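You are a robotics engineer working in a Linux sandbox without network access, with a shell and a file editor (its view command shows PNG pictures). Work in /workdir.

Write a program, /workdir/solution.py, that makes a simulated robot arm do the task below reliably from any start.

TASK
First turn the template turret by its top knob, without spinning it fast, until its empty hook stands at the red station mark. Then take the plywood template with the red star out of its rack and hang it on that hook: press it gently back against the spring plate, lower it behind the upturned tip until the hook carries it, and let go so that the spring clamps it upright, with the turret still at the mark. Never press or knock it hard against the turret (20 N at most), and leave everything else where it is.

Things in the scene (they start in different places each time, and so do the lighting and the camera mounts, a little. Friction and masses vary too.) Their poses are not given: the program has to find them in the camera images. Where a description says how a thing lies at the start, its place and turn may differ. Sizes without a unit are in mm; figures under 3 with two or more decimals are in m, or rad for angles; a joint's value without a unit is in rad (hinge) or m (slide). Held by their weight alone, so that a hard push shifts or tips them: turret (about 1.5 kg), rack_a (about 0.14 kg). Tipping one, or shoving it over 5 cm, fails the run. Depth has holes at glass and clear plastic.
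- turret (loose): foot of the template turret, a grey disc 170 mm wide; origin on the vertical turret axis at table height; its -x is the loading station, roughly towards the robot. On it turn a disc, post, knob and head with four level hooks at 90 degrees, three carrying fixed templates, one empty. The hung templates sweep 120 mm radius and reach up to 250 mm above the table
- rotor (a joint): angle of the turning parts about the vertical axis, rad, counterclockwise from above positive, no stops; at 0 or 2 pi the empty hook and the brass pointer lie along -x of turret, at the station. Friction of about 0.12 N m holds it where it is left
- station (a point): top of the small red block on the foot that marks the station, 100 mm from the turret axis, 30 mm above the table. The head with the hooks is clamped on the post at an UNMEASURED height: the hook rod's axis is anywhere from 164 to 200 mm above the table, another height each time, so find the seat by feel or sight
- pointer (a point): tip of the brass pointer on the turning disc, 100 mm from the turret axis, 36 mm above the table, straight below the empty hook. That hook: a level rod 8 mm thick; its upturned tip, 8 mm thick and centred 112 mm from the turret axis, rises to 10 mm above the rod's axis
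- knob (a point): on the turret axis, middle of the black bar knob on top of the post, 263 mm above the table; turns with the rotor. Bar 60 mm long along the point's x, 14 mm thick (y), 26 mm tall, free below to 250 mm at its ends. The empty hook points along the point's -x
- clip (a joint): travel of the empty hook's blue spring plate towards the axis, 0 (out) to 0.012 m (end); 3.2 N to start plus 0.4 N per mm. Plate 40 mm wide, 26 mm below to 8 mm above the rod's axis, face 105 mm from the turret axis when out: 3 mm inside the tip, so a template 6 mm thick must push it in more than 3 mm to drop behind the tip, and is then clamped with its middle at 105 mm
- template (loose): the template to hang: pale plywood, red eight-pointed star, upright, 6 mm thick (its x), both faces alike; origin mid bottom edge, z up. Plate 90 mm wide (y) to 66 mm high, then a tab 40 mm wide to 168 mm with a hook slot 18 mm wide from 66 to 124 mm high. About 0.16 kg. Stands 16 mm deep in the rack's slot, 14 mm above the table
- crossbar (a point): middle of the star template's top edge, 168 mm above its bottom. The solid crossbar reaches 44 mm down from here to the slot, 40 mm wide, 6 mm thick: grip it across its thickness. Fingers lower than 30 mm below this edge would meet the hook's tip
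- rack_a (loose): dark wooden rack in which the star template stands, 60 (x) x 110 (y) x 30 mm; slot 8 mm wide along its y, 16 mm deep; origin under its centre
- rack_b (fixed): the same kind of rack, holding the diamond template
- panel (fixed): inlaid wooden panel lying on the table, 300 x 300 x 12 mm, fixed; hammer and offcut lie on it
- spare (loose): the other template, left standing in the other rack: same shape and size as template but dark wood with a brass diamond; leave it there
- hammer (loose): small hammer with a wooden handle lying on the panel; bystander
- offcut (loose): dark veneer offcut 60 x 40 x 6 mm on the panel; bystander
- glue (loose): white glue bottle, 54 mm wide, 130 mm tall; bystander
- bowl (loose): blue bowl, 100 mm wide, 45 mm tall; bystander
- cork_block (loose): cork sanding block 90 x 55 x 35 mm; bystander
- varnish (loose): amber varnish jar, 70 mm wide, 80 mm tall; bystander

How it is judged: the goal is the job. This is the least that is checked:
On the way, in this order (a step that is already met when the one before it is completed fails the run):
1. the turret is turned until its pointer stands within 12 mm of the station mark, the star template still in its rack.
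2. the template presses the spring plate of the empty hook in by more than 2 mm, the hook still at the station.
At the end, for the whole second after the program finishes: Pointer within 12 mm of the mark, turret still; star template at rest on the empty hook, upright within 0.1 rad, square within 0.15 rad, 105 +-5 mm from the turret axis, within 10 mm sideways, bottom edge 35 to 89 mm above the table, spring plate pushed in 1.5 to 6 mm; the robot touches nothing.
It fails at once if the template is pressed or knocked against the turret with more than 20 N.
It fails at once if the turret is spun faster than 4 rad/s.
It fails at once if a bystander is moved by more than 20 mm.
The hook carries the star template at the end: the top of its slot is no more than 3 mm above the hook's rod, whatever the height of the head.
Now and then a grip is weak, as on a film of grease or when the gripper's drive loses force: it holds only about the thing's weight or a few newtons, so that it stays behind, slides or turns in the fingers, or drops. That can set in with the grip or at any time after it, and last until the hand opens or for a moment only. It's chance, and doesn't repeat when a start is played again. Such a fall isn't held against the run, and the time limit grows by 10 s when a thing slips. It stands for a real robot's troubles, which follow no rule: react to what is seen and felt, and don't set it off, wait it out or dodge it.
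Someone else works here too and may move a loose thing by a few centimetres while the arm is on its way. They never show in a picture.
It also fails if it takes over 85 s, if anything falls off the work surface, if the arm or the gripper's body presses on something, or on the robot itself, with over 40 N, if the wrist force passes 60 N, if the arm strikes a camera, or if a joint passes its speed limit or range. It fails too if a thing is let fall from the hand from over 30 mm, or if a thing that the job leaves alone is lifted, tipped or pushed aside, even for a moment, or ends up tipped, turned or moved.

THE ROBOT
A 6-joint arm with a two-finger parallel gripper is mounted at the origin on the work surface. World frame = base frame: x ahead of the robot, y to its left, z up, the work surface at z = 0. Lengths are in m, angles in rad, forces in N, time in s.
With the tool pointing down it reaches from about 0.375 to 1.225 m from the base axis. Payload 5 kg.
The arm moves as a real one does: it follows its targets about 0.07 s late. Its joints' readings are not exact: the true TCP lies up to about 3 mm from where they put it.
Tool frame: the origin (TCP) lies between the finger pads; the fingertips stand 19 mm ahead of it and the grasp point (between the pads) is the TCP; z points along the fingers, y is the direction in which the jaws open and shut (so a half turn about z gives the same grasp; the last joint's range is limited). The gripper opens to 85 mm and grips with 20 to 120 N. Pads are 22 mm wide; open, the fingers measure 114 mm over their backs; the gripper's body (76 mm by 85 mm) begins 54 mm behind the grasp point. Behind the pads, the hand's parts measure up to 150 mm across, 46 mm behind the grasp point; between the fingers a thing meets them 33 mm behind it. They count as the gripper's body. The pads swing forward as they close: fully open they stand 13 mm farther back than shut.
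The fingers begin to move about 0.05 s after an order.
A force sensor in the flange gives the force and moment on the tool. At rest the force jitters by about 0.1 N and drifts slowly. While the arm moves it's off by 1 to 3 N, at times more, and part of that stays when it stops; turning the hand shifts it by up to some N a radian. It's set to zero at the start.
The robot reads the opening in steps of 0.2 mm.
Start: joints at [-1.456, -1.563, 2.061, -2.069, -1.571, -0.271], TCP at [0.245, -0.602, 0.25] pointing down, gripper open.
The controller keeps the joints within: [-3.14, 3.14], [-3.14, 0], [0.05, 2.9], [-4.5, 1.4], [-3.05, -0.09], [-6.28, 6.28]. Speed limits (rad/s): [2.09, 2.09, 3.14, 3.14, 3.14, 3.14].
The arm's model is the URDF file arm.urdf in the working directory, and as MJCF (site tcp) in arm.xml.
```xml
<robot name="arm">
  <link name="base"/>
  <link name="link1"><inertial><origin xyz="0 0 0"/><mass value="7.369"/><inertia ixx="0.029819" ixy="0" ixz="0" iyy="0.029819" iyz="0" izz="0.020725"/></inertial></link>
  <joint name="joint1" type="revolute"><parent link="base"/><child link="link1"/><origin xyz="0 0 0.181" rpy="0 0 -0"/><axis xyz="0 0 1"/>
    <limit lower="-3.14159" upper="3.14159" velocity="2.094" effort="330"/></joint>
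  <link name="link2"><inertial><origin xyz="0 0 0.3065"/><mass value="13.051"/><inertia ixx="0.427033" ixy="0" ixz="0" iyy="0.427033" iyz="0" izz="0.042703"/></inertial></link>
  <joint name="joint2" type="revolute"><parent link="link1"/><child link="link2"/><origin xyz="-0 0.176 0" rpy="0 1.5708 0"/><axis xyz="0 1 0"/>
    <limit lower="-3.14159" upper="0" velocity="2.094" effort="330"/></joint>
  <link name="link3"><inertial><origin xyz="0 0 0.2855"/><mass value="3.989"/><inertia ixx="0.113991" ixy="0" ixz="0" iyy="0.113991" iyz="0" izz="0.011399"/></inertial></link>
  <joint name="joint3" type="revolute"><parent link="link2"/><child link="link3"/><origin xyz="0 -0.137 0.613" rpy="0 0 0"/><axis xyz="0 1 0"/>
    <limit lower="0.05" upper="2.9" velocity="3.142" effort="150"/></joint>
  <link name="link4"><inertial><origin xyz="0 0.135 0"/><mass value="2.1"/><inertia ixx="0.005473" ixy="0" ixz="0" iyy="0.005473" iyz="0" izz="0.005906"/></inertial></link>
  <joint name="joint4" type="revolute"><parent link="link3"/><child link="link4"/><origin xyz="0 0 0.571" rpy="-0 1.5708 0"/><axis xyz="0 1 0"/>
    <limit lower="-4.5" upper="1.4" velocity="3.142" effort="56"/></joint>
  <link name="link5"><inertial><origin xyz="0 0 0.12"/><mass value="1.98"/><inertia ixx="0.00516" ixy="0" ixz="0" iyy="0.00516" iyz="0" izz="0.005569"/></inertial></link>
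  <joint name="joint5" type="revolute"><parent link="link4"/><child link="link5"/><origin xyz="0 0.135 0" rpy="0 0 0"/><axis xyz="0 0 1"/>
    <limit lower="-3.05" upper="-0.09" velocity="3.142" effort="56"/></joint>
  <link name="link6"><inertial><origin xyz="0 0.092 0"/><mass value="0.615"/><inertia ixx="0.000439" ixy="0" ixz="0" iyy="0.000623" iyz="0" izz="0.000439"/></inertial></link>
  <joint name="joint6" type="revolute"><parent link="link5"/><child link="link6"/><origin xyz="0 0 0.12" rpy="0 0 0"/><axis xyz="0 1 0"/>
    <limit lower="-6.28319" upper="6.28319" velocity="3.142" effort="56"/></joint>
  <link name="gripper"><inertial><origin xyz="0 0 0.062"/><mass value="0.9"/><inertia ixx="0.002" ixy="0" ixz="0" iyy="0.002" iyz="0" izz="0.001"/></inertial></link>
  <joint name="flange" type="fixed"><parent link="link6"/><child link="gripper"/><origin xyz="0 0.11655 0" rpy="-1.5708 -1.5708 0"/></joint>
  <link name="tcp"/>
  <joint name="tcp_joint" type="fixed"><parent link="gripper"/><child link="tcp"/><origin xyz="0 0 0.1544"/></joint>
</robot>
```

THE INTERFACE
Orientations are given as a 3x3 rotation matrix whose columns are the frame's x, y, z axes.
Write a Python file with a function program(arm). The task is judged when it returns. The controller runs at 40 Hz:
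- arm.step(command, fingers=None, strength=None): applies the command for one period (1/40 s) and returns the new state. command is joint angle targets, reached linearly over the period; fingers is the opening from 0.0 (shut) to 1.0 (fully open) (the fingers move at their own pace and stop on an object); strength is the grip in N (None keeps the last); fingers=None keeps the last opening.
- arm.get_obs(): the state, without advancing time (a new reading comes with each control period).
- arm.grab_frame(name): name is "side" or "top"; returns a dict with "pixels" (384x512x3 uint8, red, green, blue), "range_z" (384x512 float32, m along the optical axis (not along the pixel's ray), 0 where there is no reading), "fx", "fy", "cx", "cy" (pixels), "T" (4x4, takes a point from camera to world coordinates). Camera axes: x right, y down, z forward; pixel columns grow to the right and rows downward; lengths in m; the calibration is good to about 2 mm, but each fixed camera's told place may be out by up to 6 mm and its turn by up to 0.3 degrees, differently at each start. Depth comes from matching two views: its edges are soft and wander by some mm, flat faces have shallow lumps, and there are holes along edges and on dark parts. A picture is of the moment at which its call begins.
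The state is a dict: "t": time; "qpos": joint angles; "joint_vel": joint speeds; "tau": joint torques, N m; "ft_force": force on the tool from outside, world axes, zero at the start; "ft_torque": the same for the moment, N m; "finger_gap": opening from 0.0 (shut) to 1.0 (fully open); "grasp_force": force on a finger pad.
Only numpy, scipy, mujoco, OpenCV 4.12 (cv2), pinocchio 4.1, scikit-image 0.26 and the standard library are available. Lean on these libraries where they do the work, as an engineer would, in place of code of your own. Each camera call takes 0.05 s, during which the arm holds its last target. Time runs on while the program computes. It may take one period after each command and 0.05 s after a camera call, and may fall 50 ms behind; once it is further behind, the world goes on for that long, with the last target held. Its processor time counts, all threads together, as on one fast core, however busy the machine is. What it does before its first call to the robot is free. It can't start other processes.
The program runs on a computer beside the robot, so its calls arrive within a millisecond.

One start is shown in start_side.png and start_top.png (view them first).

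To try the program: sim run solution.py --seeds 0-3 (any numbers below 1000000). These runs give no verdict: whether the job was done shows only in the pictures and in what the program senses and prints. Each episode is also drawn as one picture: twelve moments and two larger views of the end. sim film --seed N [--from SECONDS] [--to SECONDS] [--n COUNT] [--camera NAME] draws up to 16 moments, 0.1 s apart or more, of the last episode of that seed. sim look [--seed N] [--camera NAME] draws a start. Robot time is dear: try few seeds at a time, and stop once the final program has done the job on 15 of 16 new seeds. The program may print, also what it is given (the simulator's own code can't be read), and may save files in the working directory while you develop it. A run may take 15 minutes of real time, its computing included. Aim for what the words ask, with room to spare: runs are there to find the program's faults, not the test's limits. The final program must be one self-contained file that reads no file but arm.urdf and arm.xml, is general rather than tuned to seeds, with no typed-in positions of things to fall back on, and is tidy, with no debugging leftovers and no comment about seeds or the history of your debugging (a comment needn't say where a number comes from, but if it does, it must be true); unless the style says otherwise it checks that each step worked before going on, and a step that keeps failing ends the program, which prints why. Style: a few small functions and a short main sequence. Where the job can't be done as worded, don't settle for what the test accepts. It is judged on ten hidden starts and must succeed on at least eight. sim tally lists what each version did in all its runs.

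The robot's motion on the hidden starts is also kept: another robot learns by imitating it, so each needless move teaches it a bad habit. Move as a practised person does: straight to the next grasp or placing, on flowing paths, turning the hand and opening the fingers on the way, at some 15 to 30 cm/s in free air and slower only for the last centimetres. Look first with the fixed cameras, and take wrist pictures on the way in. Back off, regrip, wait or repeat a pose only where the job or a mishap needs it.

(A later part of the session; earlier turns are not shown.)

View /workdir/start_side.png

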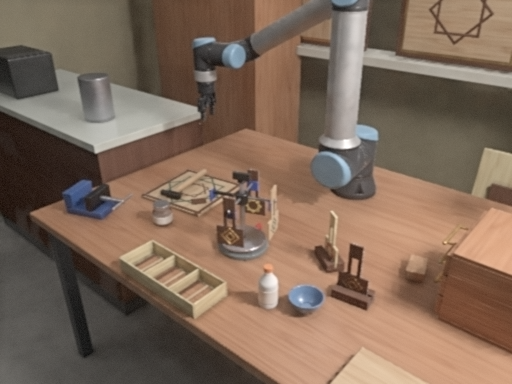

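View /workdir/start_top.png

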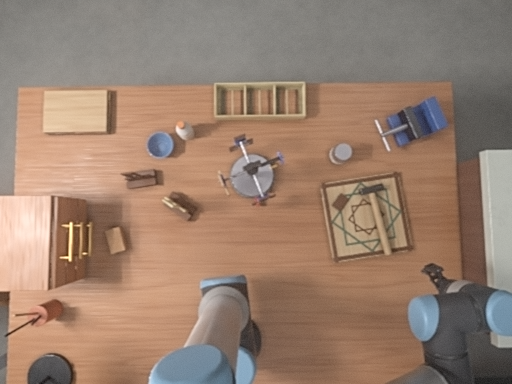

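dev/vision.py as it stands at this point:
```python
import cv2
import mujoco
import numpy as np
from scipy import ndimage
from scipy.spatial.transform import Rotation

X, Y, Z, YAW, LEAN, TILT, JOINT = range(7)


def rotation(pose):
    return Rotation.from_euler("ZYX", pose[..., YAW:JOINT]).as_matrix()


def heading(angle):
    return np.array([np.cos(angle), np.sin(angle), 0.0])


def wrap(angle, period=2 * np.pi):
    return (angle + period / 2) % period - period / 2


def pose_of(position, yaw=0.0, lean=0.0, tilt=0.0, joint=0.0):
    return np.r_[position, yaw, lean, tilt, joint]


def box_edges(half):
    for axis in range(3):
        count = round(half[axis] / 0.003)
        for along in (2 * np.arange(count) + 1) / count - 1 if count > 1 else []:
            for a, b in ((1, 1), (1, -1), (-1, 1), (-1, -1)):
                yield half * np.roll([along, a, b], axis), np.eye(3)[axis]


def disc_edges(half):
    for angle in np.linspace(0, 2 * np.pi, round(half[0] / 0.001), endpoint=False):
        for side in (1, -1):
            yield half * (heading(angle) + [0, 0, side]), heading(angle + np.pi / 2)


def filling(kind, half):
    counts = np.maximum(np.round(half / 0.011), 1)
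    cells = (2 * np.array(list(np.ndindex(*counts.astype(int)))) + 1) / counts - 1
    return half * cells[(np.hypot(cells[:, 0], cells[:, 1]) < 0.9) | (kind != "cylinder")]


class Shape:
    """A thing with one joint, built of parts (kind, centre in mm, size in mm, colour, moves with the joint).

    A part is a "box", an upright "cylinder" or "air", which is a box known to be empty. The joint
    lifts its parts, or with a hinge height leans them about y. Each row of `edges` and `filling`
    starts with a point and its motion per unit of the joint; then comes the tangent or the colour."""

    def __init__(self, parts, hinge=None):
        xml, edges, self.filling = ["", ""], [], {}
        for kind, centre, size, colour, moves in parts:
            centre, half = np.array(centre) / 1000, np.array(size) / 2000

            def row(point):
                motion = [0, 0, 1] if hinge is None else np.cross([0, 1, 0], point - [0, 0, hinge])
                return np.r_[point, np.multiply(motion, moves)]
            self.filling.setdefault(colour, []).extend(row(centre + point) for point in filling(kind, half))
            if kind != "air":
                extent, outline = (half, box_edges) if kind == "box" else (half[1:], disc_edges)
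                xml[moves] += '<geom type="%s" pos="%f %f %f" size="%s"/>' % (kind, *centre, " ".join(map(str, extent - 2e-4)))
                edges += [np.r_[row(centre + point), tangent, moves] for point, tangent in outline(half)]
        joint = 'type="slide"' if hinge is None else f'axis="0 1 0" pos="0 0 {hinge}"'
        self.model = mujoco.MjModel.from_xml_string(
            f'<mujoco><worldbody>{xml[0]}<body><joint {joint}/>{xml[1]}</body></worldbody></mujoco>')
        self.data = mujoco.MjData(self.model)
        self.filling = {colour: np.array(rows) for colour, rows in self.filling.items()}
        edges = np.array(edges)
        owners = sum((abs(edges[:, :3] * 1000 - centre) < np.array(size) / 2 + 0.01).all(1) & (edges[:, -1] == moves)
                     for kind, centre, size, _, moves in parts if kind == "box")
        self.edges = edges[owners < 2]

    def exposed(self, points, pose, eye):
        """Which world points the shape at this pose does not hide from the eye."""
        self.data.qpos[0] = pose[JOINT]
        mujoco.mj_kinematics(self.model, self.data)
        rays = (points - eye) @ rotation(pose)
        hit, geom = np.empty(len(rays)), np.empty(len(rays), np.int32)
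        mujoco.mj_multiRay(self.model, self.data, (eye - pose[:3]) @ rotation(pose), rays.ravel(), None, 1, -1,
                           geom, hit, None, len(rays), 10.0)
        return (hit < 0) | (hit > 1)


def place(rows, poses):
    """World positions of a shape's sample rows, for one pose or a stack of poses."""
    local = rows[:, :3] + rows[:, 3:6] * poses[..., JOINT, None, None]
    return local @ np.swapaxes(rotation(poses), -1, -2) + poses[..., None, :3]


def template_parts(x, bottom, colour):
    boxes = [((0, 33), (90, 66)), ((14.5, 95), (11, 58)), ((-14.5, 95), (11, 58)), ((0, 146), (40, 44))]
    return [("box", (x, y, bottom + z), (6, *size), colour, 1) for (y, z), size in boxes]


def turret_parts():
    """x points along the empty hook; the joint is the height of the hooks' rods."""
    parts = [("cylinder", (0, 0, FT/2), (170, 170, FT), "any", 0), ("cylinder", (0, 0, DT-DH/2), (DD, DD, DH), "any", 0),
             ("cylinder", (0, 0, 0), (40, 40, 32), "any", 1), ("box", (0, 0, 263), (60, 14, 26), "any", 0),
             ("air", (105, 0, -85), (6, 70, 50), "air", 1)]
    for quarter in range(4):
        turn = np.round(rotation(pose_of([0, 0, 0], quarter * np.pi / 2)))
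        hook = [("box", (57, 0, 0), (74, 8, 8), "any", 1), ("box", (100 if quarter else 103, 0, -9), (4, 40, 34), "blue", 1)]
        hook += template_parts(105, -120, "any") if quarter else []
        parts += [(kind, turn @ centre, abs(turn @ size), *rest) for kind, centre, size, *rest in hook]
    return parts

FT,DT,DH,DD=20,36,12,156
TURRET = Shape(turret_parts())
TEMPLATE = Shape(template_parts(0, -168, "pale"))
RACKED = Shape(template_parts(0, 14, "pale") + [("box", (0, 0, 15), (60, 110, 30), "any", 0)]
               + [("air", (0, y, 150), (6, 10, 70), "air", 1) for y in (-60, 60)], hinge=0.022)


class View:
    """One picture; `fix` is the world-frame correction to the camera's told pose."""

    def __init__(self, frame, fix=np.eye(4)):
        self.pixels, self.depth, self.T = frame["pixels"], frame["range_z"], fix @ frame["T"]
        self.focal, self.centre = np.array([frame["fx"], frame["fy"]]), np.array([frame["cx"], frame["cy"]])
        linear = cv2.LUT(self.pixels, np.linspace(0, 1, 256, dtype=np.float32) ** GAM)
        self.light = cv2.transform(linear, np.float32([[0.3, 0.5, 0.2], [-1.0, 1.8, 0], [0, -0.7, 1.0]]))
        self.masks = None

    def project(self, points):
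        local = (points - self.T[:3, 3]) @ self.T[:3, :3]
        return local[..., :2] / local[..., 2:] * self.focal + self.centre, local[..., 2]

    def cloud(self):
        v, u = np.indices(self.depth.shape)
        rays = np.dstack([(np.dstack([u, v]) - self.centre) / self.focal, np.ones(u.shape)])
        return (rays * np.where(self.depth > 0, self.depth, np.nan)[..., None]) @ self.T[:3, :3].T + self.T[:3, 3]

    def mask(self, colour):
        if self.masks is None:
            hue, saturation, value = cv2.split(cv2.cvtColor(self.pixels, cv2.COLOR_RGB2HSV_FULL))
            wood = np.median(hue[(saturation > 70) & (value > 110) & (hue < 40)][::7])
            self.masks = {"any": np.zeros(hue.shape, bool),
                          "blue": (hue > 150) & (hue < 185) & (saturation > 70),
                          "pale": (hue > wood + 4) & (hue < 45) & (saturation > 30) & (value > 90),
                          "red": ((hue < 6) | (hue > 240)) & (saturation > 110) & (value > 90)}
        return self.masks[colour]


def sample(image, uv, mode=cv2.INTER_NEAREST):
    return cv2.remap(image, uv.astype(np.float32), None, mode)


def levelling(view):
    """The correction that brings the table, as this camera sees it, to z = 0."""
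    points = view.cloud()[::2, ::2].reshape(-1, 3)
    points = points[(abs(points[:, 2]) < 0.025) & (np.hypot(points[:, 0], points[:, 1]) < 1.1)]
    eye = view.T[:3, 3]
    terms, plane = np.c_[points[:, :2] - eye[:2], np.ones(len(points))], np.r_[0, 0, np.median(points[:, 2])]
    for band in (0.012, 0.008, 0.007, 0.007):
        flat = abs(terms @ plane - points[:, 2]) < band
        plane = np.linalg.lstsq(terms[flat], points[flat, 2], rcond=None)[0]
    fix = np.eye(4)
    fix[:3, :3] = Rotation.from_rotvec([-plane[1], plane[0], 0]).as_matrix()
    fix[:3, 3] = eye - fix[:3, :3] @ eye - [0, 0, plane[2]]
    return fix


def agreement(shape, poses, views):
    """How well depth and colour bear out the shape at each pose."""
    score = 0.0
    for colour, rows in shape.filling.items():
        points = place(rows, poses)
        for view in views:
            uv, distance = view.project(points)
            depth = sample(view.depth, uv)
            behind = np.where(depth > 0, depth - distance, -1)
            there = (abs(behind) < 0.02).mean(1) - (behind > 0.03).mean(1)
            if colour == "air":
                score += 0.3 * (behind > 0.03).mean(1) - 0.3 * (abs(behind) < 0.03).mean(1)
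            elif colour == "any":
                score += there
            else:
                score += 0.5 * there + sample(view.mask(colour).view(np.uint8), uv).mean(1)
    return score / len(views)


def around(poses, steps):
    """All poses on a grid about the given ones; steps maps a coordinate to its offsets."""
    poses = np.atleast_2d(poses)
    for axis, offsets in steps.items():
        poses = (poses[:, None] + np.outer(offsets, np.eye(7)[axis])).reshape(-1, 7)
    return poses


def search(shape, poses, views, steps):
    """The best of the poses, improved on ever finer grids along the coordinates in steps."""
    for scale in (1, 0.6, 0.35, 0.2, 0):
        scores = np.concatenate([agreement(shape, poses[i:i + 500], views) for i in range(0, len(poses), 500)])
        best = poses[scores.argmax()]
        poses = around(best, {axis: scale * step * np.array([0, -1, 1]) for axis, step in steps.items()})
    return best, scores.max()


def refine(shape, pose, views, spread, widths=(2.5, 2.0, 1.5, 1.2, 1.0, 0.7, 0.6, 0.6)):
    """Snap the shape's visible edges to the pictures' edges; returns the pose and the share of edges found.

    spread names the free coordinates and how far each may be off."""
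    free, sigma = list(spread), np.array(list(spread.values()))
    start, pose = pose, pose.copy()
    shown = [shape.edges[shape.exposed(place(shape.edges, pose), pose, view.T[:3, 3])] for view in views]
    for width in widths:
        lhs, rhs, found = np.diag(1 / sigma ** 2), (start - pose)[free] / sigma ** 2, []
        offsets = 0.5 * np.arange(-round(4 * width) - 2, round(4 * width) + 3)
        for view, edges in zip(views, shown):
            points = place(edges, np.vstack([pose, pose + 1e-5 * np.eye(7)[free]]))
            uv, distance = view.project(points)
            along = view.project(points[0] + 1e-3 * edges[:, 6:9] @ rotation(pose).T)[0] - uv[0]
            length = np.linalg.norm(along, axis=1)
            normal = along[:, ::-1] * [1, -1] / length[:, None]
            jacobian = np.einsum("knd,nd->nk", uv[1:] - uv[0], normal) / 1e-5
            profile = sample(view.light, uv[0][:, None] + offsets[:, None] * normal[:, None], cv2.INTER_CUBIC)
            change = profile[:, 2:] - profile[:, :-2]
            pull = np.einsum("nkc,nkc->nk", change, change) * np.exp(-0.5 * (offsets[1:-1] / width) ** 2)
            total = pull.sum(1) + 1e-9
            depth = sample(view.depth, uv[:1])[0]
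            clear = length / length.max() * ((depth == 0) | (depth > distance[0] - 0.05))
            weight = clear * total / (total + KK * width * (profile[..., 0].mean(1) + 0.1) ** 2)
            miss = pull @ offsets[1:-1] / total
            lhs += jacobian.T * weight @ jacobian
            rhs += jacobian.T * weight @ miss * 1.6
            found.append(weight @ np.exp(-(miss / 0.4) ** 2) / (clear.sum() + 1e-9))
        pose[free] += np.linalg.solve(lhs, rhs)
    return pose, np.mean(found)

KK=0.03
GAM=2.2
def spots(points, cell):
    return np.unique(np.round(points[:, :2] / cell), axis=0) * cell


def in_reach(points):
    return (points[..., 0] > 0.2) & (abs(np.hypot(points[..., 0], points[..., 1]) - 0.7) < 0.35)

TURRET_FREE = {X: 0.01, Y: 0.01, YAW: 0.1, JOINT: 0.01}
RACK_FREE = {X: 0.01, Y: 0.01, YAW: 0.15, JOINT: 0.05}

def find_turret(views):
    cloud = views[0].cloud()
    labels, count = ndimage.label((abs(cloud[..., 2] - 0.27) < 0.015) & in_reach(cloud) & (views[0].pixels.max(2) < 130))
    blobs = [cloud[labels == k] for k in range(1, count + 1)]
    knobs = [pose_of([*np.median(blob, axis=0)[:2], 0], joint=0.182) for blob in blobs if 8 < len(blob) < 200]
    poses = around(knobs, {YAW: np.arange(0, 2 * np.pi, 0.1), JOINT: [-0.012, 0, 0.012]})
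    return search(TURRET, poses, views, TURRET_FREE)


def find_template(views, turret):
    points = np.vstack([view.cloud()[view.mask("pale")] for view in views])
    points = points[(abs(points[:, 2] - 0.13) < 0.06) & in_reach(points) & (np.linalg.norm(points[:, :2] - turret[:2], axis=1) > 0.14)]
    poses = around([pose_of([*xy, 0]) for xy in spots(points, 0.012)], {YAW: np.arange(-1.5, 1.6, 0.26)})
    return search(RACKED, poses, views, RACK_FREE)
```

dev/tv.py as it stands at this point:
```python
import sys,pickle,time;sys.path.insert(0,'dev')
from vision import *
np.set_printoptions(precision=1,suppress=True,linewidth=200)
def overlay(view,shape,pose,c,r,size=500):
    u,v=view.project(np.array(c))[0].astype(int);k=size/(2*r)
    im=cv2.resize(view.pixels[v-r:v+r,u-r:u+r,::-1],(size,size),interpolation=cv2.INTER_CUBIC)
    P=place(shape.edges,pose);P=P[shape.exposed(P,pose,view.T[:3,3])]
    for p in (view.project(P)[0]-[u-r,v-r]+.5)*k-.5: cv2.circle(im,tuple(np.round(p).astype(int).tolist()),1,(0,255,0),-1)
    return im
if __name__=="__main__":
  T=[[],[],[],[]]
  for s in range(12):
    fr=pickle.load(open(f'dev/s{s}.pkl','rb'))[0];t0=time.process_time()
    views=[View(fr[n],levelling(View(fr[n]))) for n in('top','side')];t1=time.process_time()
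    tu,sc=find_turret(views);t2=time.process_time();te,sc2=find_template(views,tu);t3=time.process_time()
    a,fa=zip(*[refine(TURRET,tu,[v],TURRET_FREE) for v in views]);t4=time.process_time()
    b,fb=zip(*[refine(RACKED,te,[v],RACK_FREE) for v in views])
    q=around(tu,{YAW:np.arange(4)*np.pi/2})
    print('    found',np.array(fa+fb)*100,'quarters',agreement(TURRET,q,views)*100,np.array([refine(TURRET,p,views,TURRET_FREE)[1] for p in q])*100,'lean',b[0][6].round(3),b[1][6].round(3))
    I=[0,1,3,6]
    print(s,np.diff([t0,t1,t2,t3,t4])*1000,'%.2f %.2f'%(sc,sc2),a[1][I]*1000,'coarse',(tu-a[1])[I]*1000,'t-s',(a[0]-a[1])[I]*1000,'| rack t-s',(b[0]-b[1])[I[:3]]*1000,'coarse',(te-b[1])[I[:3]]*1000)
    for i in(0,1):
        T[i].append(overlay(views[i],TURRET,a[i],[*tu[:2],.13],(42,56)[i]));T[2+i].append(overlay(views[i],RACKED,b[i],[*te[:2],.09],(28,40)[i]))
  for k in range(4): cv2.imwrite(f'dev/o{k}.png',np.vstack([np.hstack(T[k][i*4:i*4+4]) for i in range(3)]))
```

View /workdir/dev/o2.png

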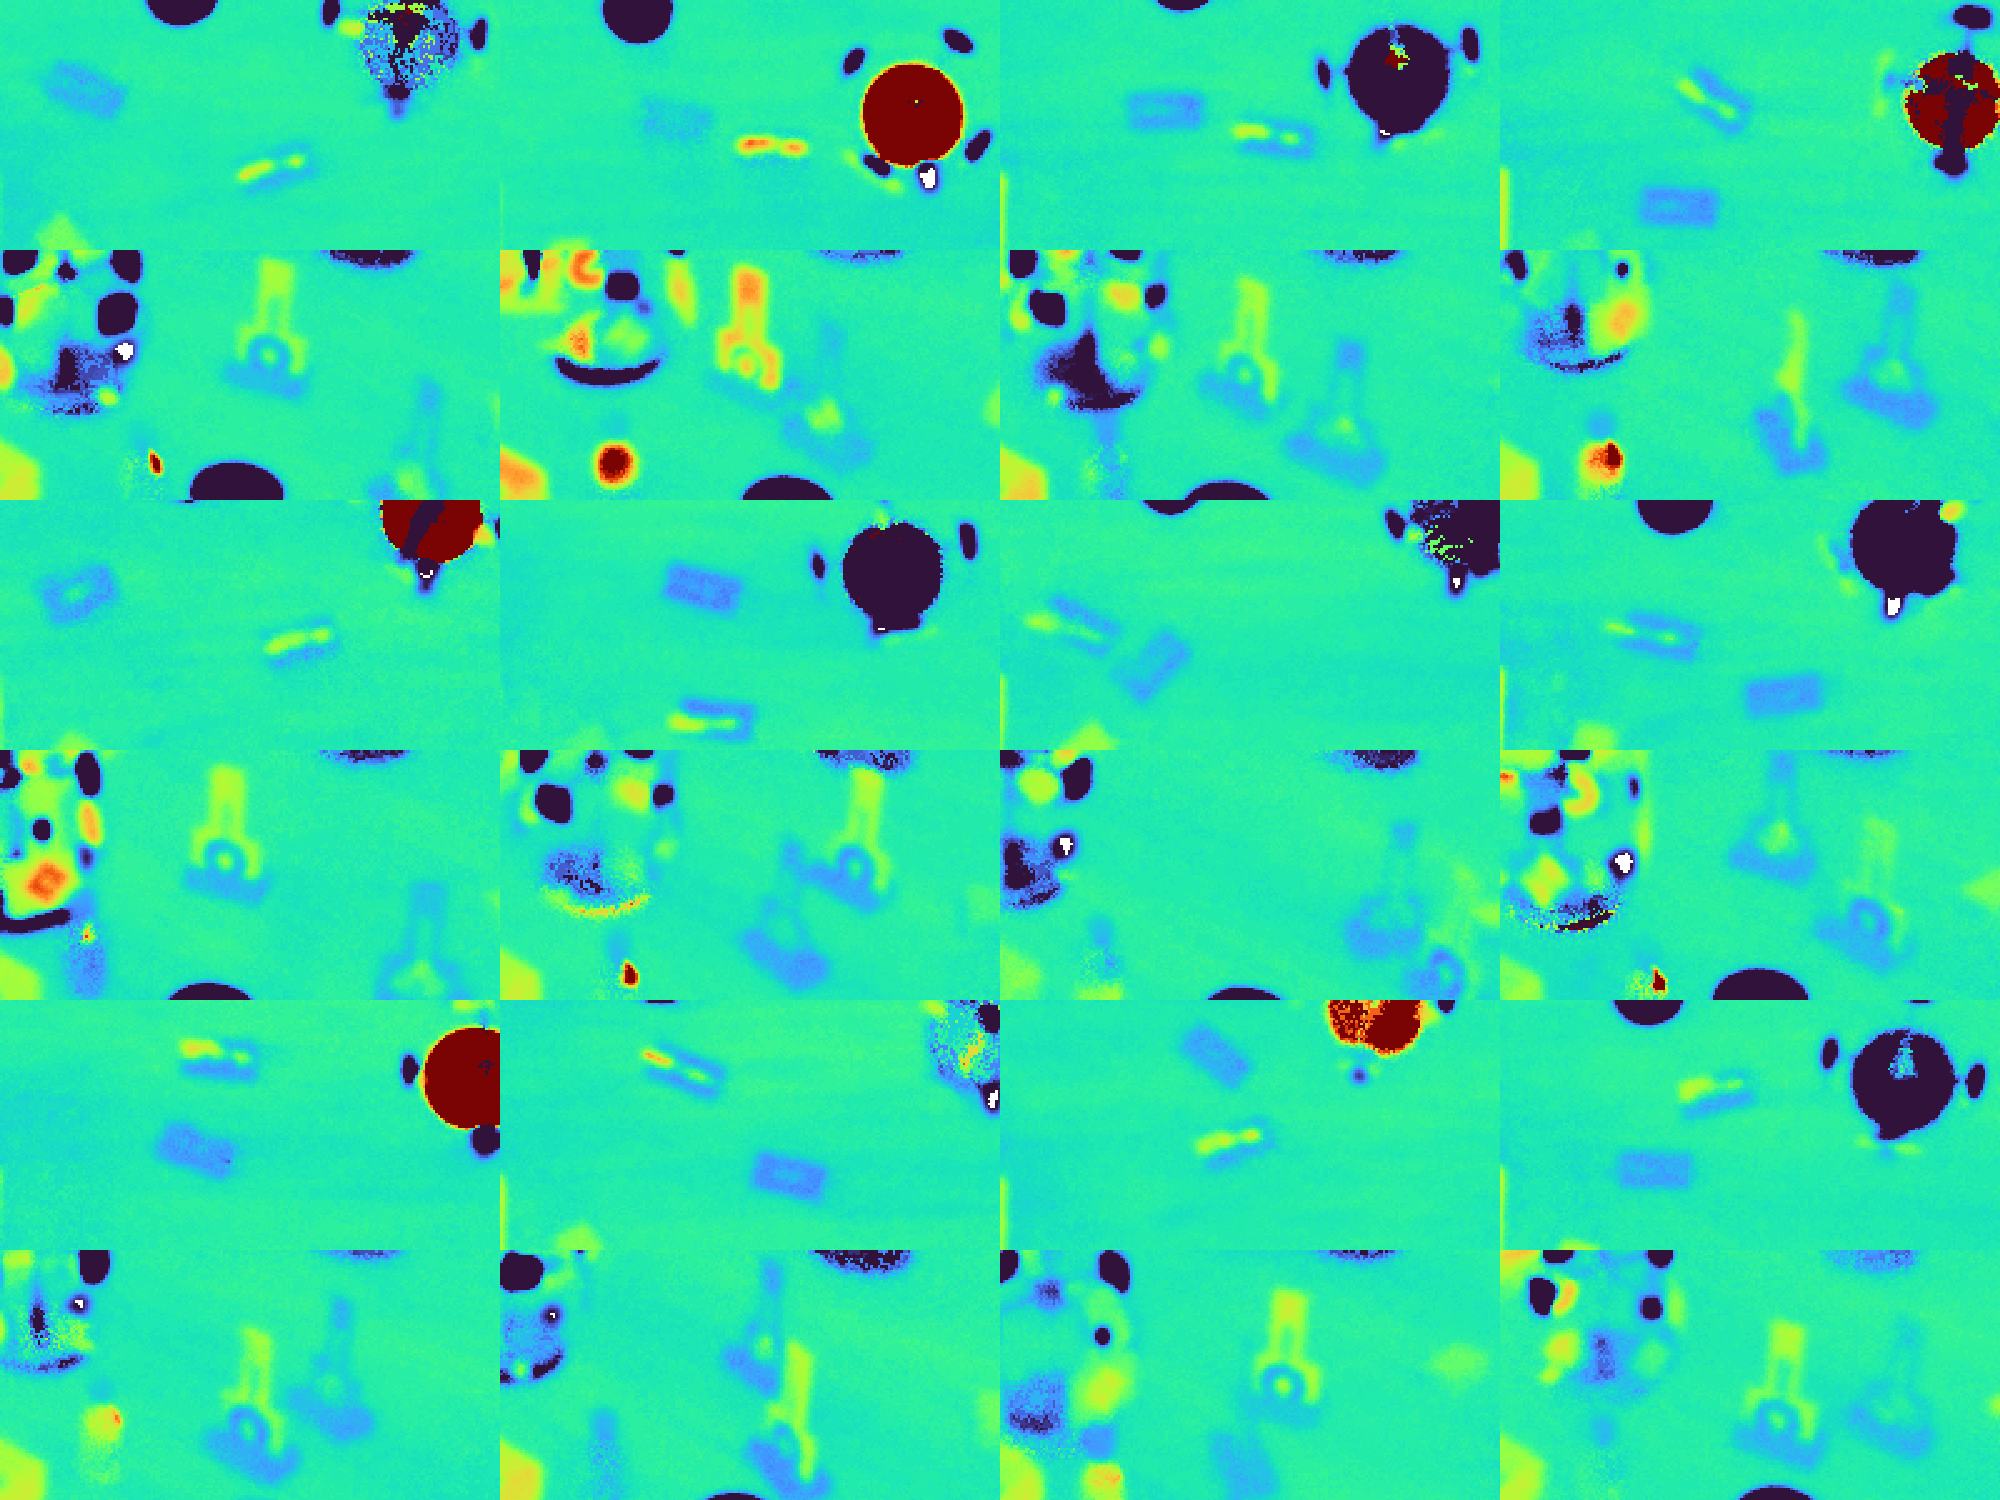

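```bash
cd /workdir; python - <<'E'
s=open('dev/vision.py').read()
a=s.index('    def mask'); b=s.index('def sample')
s=s[:a]+'''    @cached_property
    def tint(self):
        """For each colour name, how much each pixel has it, from 0 to 1; woods are judged against the table's hue."""
        hue, saturation, value = cv2.split(cv2.cvtColor(self.pixels.astype(np.float32), cv2.COLOR_RGB2HSV))
        some = np.s_[::4, ::4]
        hue -= np.median(hue[some][(abs(self.cloud(some)[..., 2]) < 0.01)])
        wood = (abs(hue) < 30) & (saturation > 0.1)
        return {"blue": ((abs(hue - 210) < 30) & (saturation > 0.25)).astype(np.float32),
                "pale": np.clip(hue / 5 - 0.2, 0, 1) * wood, "dark": np.clip(-hue / 4 - 0.2, 0, 1) * wood}


'''+s[b:]
s=s.replace("import cv2","from functools import cached_property\nimport cv2").replace("        self.masks = None\n","")
a=s.index('    def cloud'); b=s.index('    @cached')
s=s[:a]+'''    def cloud(self, part=np.s_[:, :]):
        """World points of the pixels, NaN where there is no depth."""
        v, u = np.indices(self.depth.shape, sparse=True)
        z = np.where(self.depth[part] > 0, self.depth[part], np.nan)
        x, y = (u[:, part[1]] - self.centre[0]) / self.focal[0], (v[part[0]] - self.centre[1]) / self.focal[1]
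        return np.dstack([x * z, y * z, z]) @ self.T[:3, :3].T + self.T[:3, 3]

'''+s[b:]
s=s.replace("view.cloud()[::2, ::2]","view.cloud(np.s_[::2, ::2])")
s=s.replace("""score += 0.5 * there + sample(view.mask(colour).view(np.uint8), uv).mean(1)""","""score += 0.5 * there + (sample(view.tint[colour], uv) * (behind < 0.05)).mean(1)""")
s=s.replace('(60, 110, 30), "any"','(60, 110, 30), "dark"').replace('view.cloud()[view.mask("pale")]','view.cloud()[view.tint["pale"] > 0.5]')
a=s.index('def search'); b=s.index('def refine')
s=s[:a]+'''def edge_lines(edges, poses, view):
    """Pixel positions, unit normals and foreshortening of the edge samples."""
    points = place(edges, poses)
    uv = view.project(points)[0]
    along = view.project(points + 1e-3 * edges[:, 6:9] @ np.swapaxes(rotation(poses), -1, -2))[0] - uv
    length = np.hypot(along[..., 0], along[..., 1]) + 1e-9
    return uv, along[..., ::-1] * [1, -1] / length[..., None], length / length.max()


def outline(shape, poses, views, reach):
    """How much contrast lies across the shape's edges at each of some neighbouring poses."""
    score = 0.0
    for view in views:
        edges = shape.shown(poses[0], view)[::2]
        uv, normal, length = edge_lines(edges, poses, view)
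        a, b = (sample(view.light, uv + side * reach * normal, cv2.INTER_LINEAR) for side in (1, -1))
        contrast = np.linalg.norm(a - b, axis=2) / (a[..., 0] + b[..., 0] + 0.1)
        score += (length * contrast / (contrast + 0.15)).sum(1) / length.sum(1)
    return score / len(views)


def search(shape, poses, views, steps):
    """The best of the poses and its score, improved on ever finer grids along the coordinates in steps."""
    scores = np.concatenate([agreement(shape, poses[i:i + 500], views) for i in range(0, len(poses), 500)])
    for scale in (0.8, 0.5, 0.35, 0.2):
        poses = around(poses[scores.argmax()], {axis: scale * step * np.array([0, -1, 1]) for axis, step in steps.items()})
        scores = agreement(shape, poses, views) + 4 * outline(shape, poses, views, 0.6 + scale)
    best = poses[scores.argmax()]
    return best, agreement(shape, best[None], views)[0]


'''+s[b:]
s=s.replace('''        return (hit < 0) | (hit > 1)
''','''        return (hit < 0) | (hit > 1)

    def shown(self, pose, view):
        return self.edges[self.exposed(place(self.edges, pose), pose, view.T[:3, 3])]
''')
s=s.replace("[[0.3, 0.5, 0.2], [-1.0, 1.8, 0], [0, -0.7, 1.0]]","[[0.3, 0.59, 0.11], [-0.6, 1.1, 0], [0, -0.4, 0.6]]")
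open('dev/vision.py','w').write(s)
s=open('dev/tv.py').read()
s=s.replace("te,sc2=find_template(views,tu);t3=time.process_time()","t3=t2").replace("    b,fb=","""    for v,p in zip(views,a): v.T[:2,3]+=(a[0]+a[1])[:2]/2-p[:2]
    te,sc2=find_template(views,tu);t5=time.process_time()
    b,fb=""").replace("t3,t4]","t4,t5]").replace("T[i].append(overlay(views[i],TURRET,a[i]","T[i].append(overlay(views[i],TURRET,np.r_[(a[0]+a[1])[:2]/2,a[i][2:]]")
s=s.replace(",'quarters',agreement(TURRET,q,views)*100,np.array([refine(TURRET,p,views,TURRET_FREE)[1] for p in q])*100","")
open('dev/tv.py','w').write(s)
E
python dev/tv.py
```

View /workdir/dev/o2.png

```text
    found [56.9 57.  63.4 60.7] lean 0.014 -0.041
0 [ 15.3 103.6  21.8  60.8] 1.22 1.88 [ 638.6  -78.5 1413.3  165.8] coarse [7.6 6.1 6.7 4.2] t-s [ 8.5  7.2 -1.6  0.6] | rack t-s [ -3.8  -1.  -18.9] coarse [ -0.9  -0.4 -69.9]
    found [59.1 54.9 61.4 56.6] lean 0.006 -0.0
1 [12.9 92.9 22.5 45.1] 0.86 1.97 [ 535.6  -88.7 5682.9  178.9] coarse [-3.8  1.2  2.1  1.1] t-s [ -3.    1.7 -21.1  -3.5] | rack t-s [-2.   0.3 -7.7] coarse [-3.  -1.9 -6.4]
    found [61.7 51.5 70.  58.2] lean -0.005 -0.034
2 [16.4 97.8 24.4 55.1] 0.91 1.89 [609.  -66.8 216.4 175.7] coarse [ -5.1  -0.1 -31.4  -1.7] t-s [ -6.5   7.1 -39.7  -0.8] | rack t-s [-0.3 -4.1 -1.8] coarse [-0.8 -1.8  4.9]
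    found [55.9 54.6 38.2 70.6] lean -0.136 -0.002
3 [13.8 95.4 22.8 47.2] 0.91 1.82 [ 556.9 -136.3 4591.4  176.7] coarse [6.7 3.1 8.6 3.3] t-s [  6.9   1.6 -26.3   1.1] | rack t-s [  7.2 -16.5 116.1] coarse [-2.4 -3.1  3.6]
    found [55.9 60.4 43.9 68.8] lean 0.05 -0.025
4 [ 16.2 106.2  23.9  51.6] 0.99 2.11 [ 682.6 -116.  4264.2  180.9] coarse [ 3.5  4.7 -4.2 -0.9] t-s [  2.    8.1 -14.5  -4.8] | rack t-s [  0.9 -11.   95.8] coarse [3.7 1.5 8.7]
    found [63.9 50.7 61.9 56. ] lean -0.01 -0.058
5 [ 13.2 108.8  23.7  44.7] 1.09 1.91 [603.  -55.9 168.6 189. ] coarse [-0.6  4.4  1.4  2. ] t-s [  0.6   4.6 -10.9   1.8] | rack t-s [-2.4 -6.7 12.9] coarse [ -0.6  -3.2 -29.3]
    found [54.6 57.9 49.7 54.7] lean -0.031 0.024
6 [ 14.8 116.4  23.   54.1] 1.17 1.85 [ 674.3 -147.2 1938.3  181.3] coarse [ 6.4  6.3 -3.3  6.7] t-s [ 7.9  6.  18.9  4.5] | rack t-s [-10.4 -15.3  12.7] coarse [ -7.4  -9.2 -11.8]
    found [63.1 54.6 53.3 64.8] lean -0.018 -0.027
7 [ 15.9 115.5  28.6  50.8] 0.86 1.58 [ 642.4  -70.7 5261.4  185.5] coarse [ 3.4 13.   8.6  7.5] t-s [ 3.1 13.1  2.1  3.8] | rack t-s [-10.9 -17.7  38.7] coarse [ -0.1  -2.8 -16.8]
    found [60.  52.5 47.8 65.5] lean 0.028 0.023
8 [ 17.7 105.7  24.2  50.3] 1.05 2.04 [ 594.2 -171.5 1662.6  176.3] coarse [ -1.3  -0.1 -12.6  -0.8] t-s [ 0.5 -0.  -8.6  1.6] | rack t-s [-4.4  0.6 38.6] coarse [-4.  -3.4  7.9]
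    found [60.4 53.3 69.7 60. ] lean 0.005 -0.001
9 [ 15.3 117.   24.9  58.5] 0.87 2.04 [ 640.6 -197.1  999.8  198.1] coarse [ 0.9  7.1 15.2  3.9] t-s [ 1.9 11.6 -0.8  1.6] | rack t-s [ 5.  -0.6  9.6] coarse [ 4.3 -1.9 21.6]
    found [58.8 53.8 52.1 63.7] lean 0.012 -0.034
10 [ 16.  100.4  30.   48.7] 0.75 1.75 [ 709.6  -35.4 4543.   195.7] coarse [-0.7  7.8 -8.  -7.7] t-s [ -5.3   9.2 -22.1   1.7] | rack t-s [ -6.7  -5.6 -25.7] coarse [  -1.3   -0.7 -146.4]
    found [58.7 50.1 55.2 56.2] lean 0.027 0.012
11 [18.2 94.5 22.9 56.5] 0.83 1.82 [ 598.5  -61.8 6111.5  169.4] coarse [-3.  -6.5 18.5 -4.4] t-s [  0.   -6.3  -8.9 -10.2] | rack t-s [ -0.4  -0.6 -36. ] coarse [ 0.3 -1.  -5.4]
```

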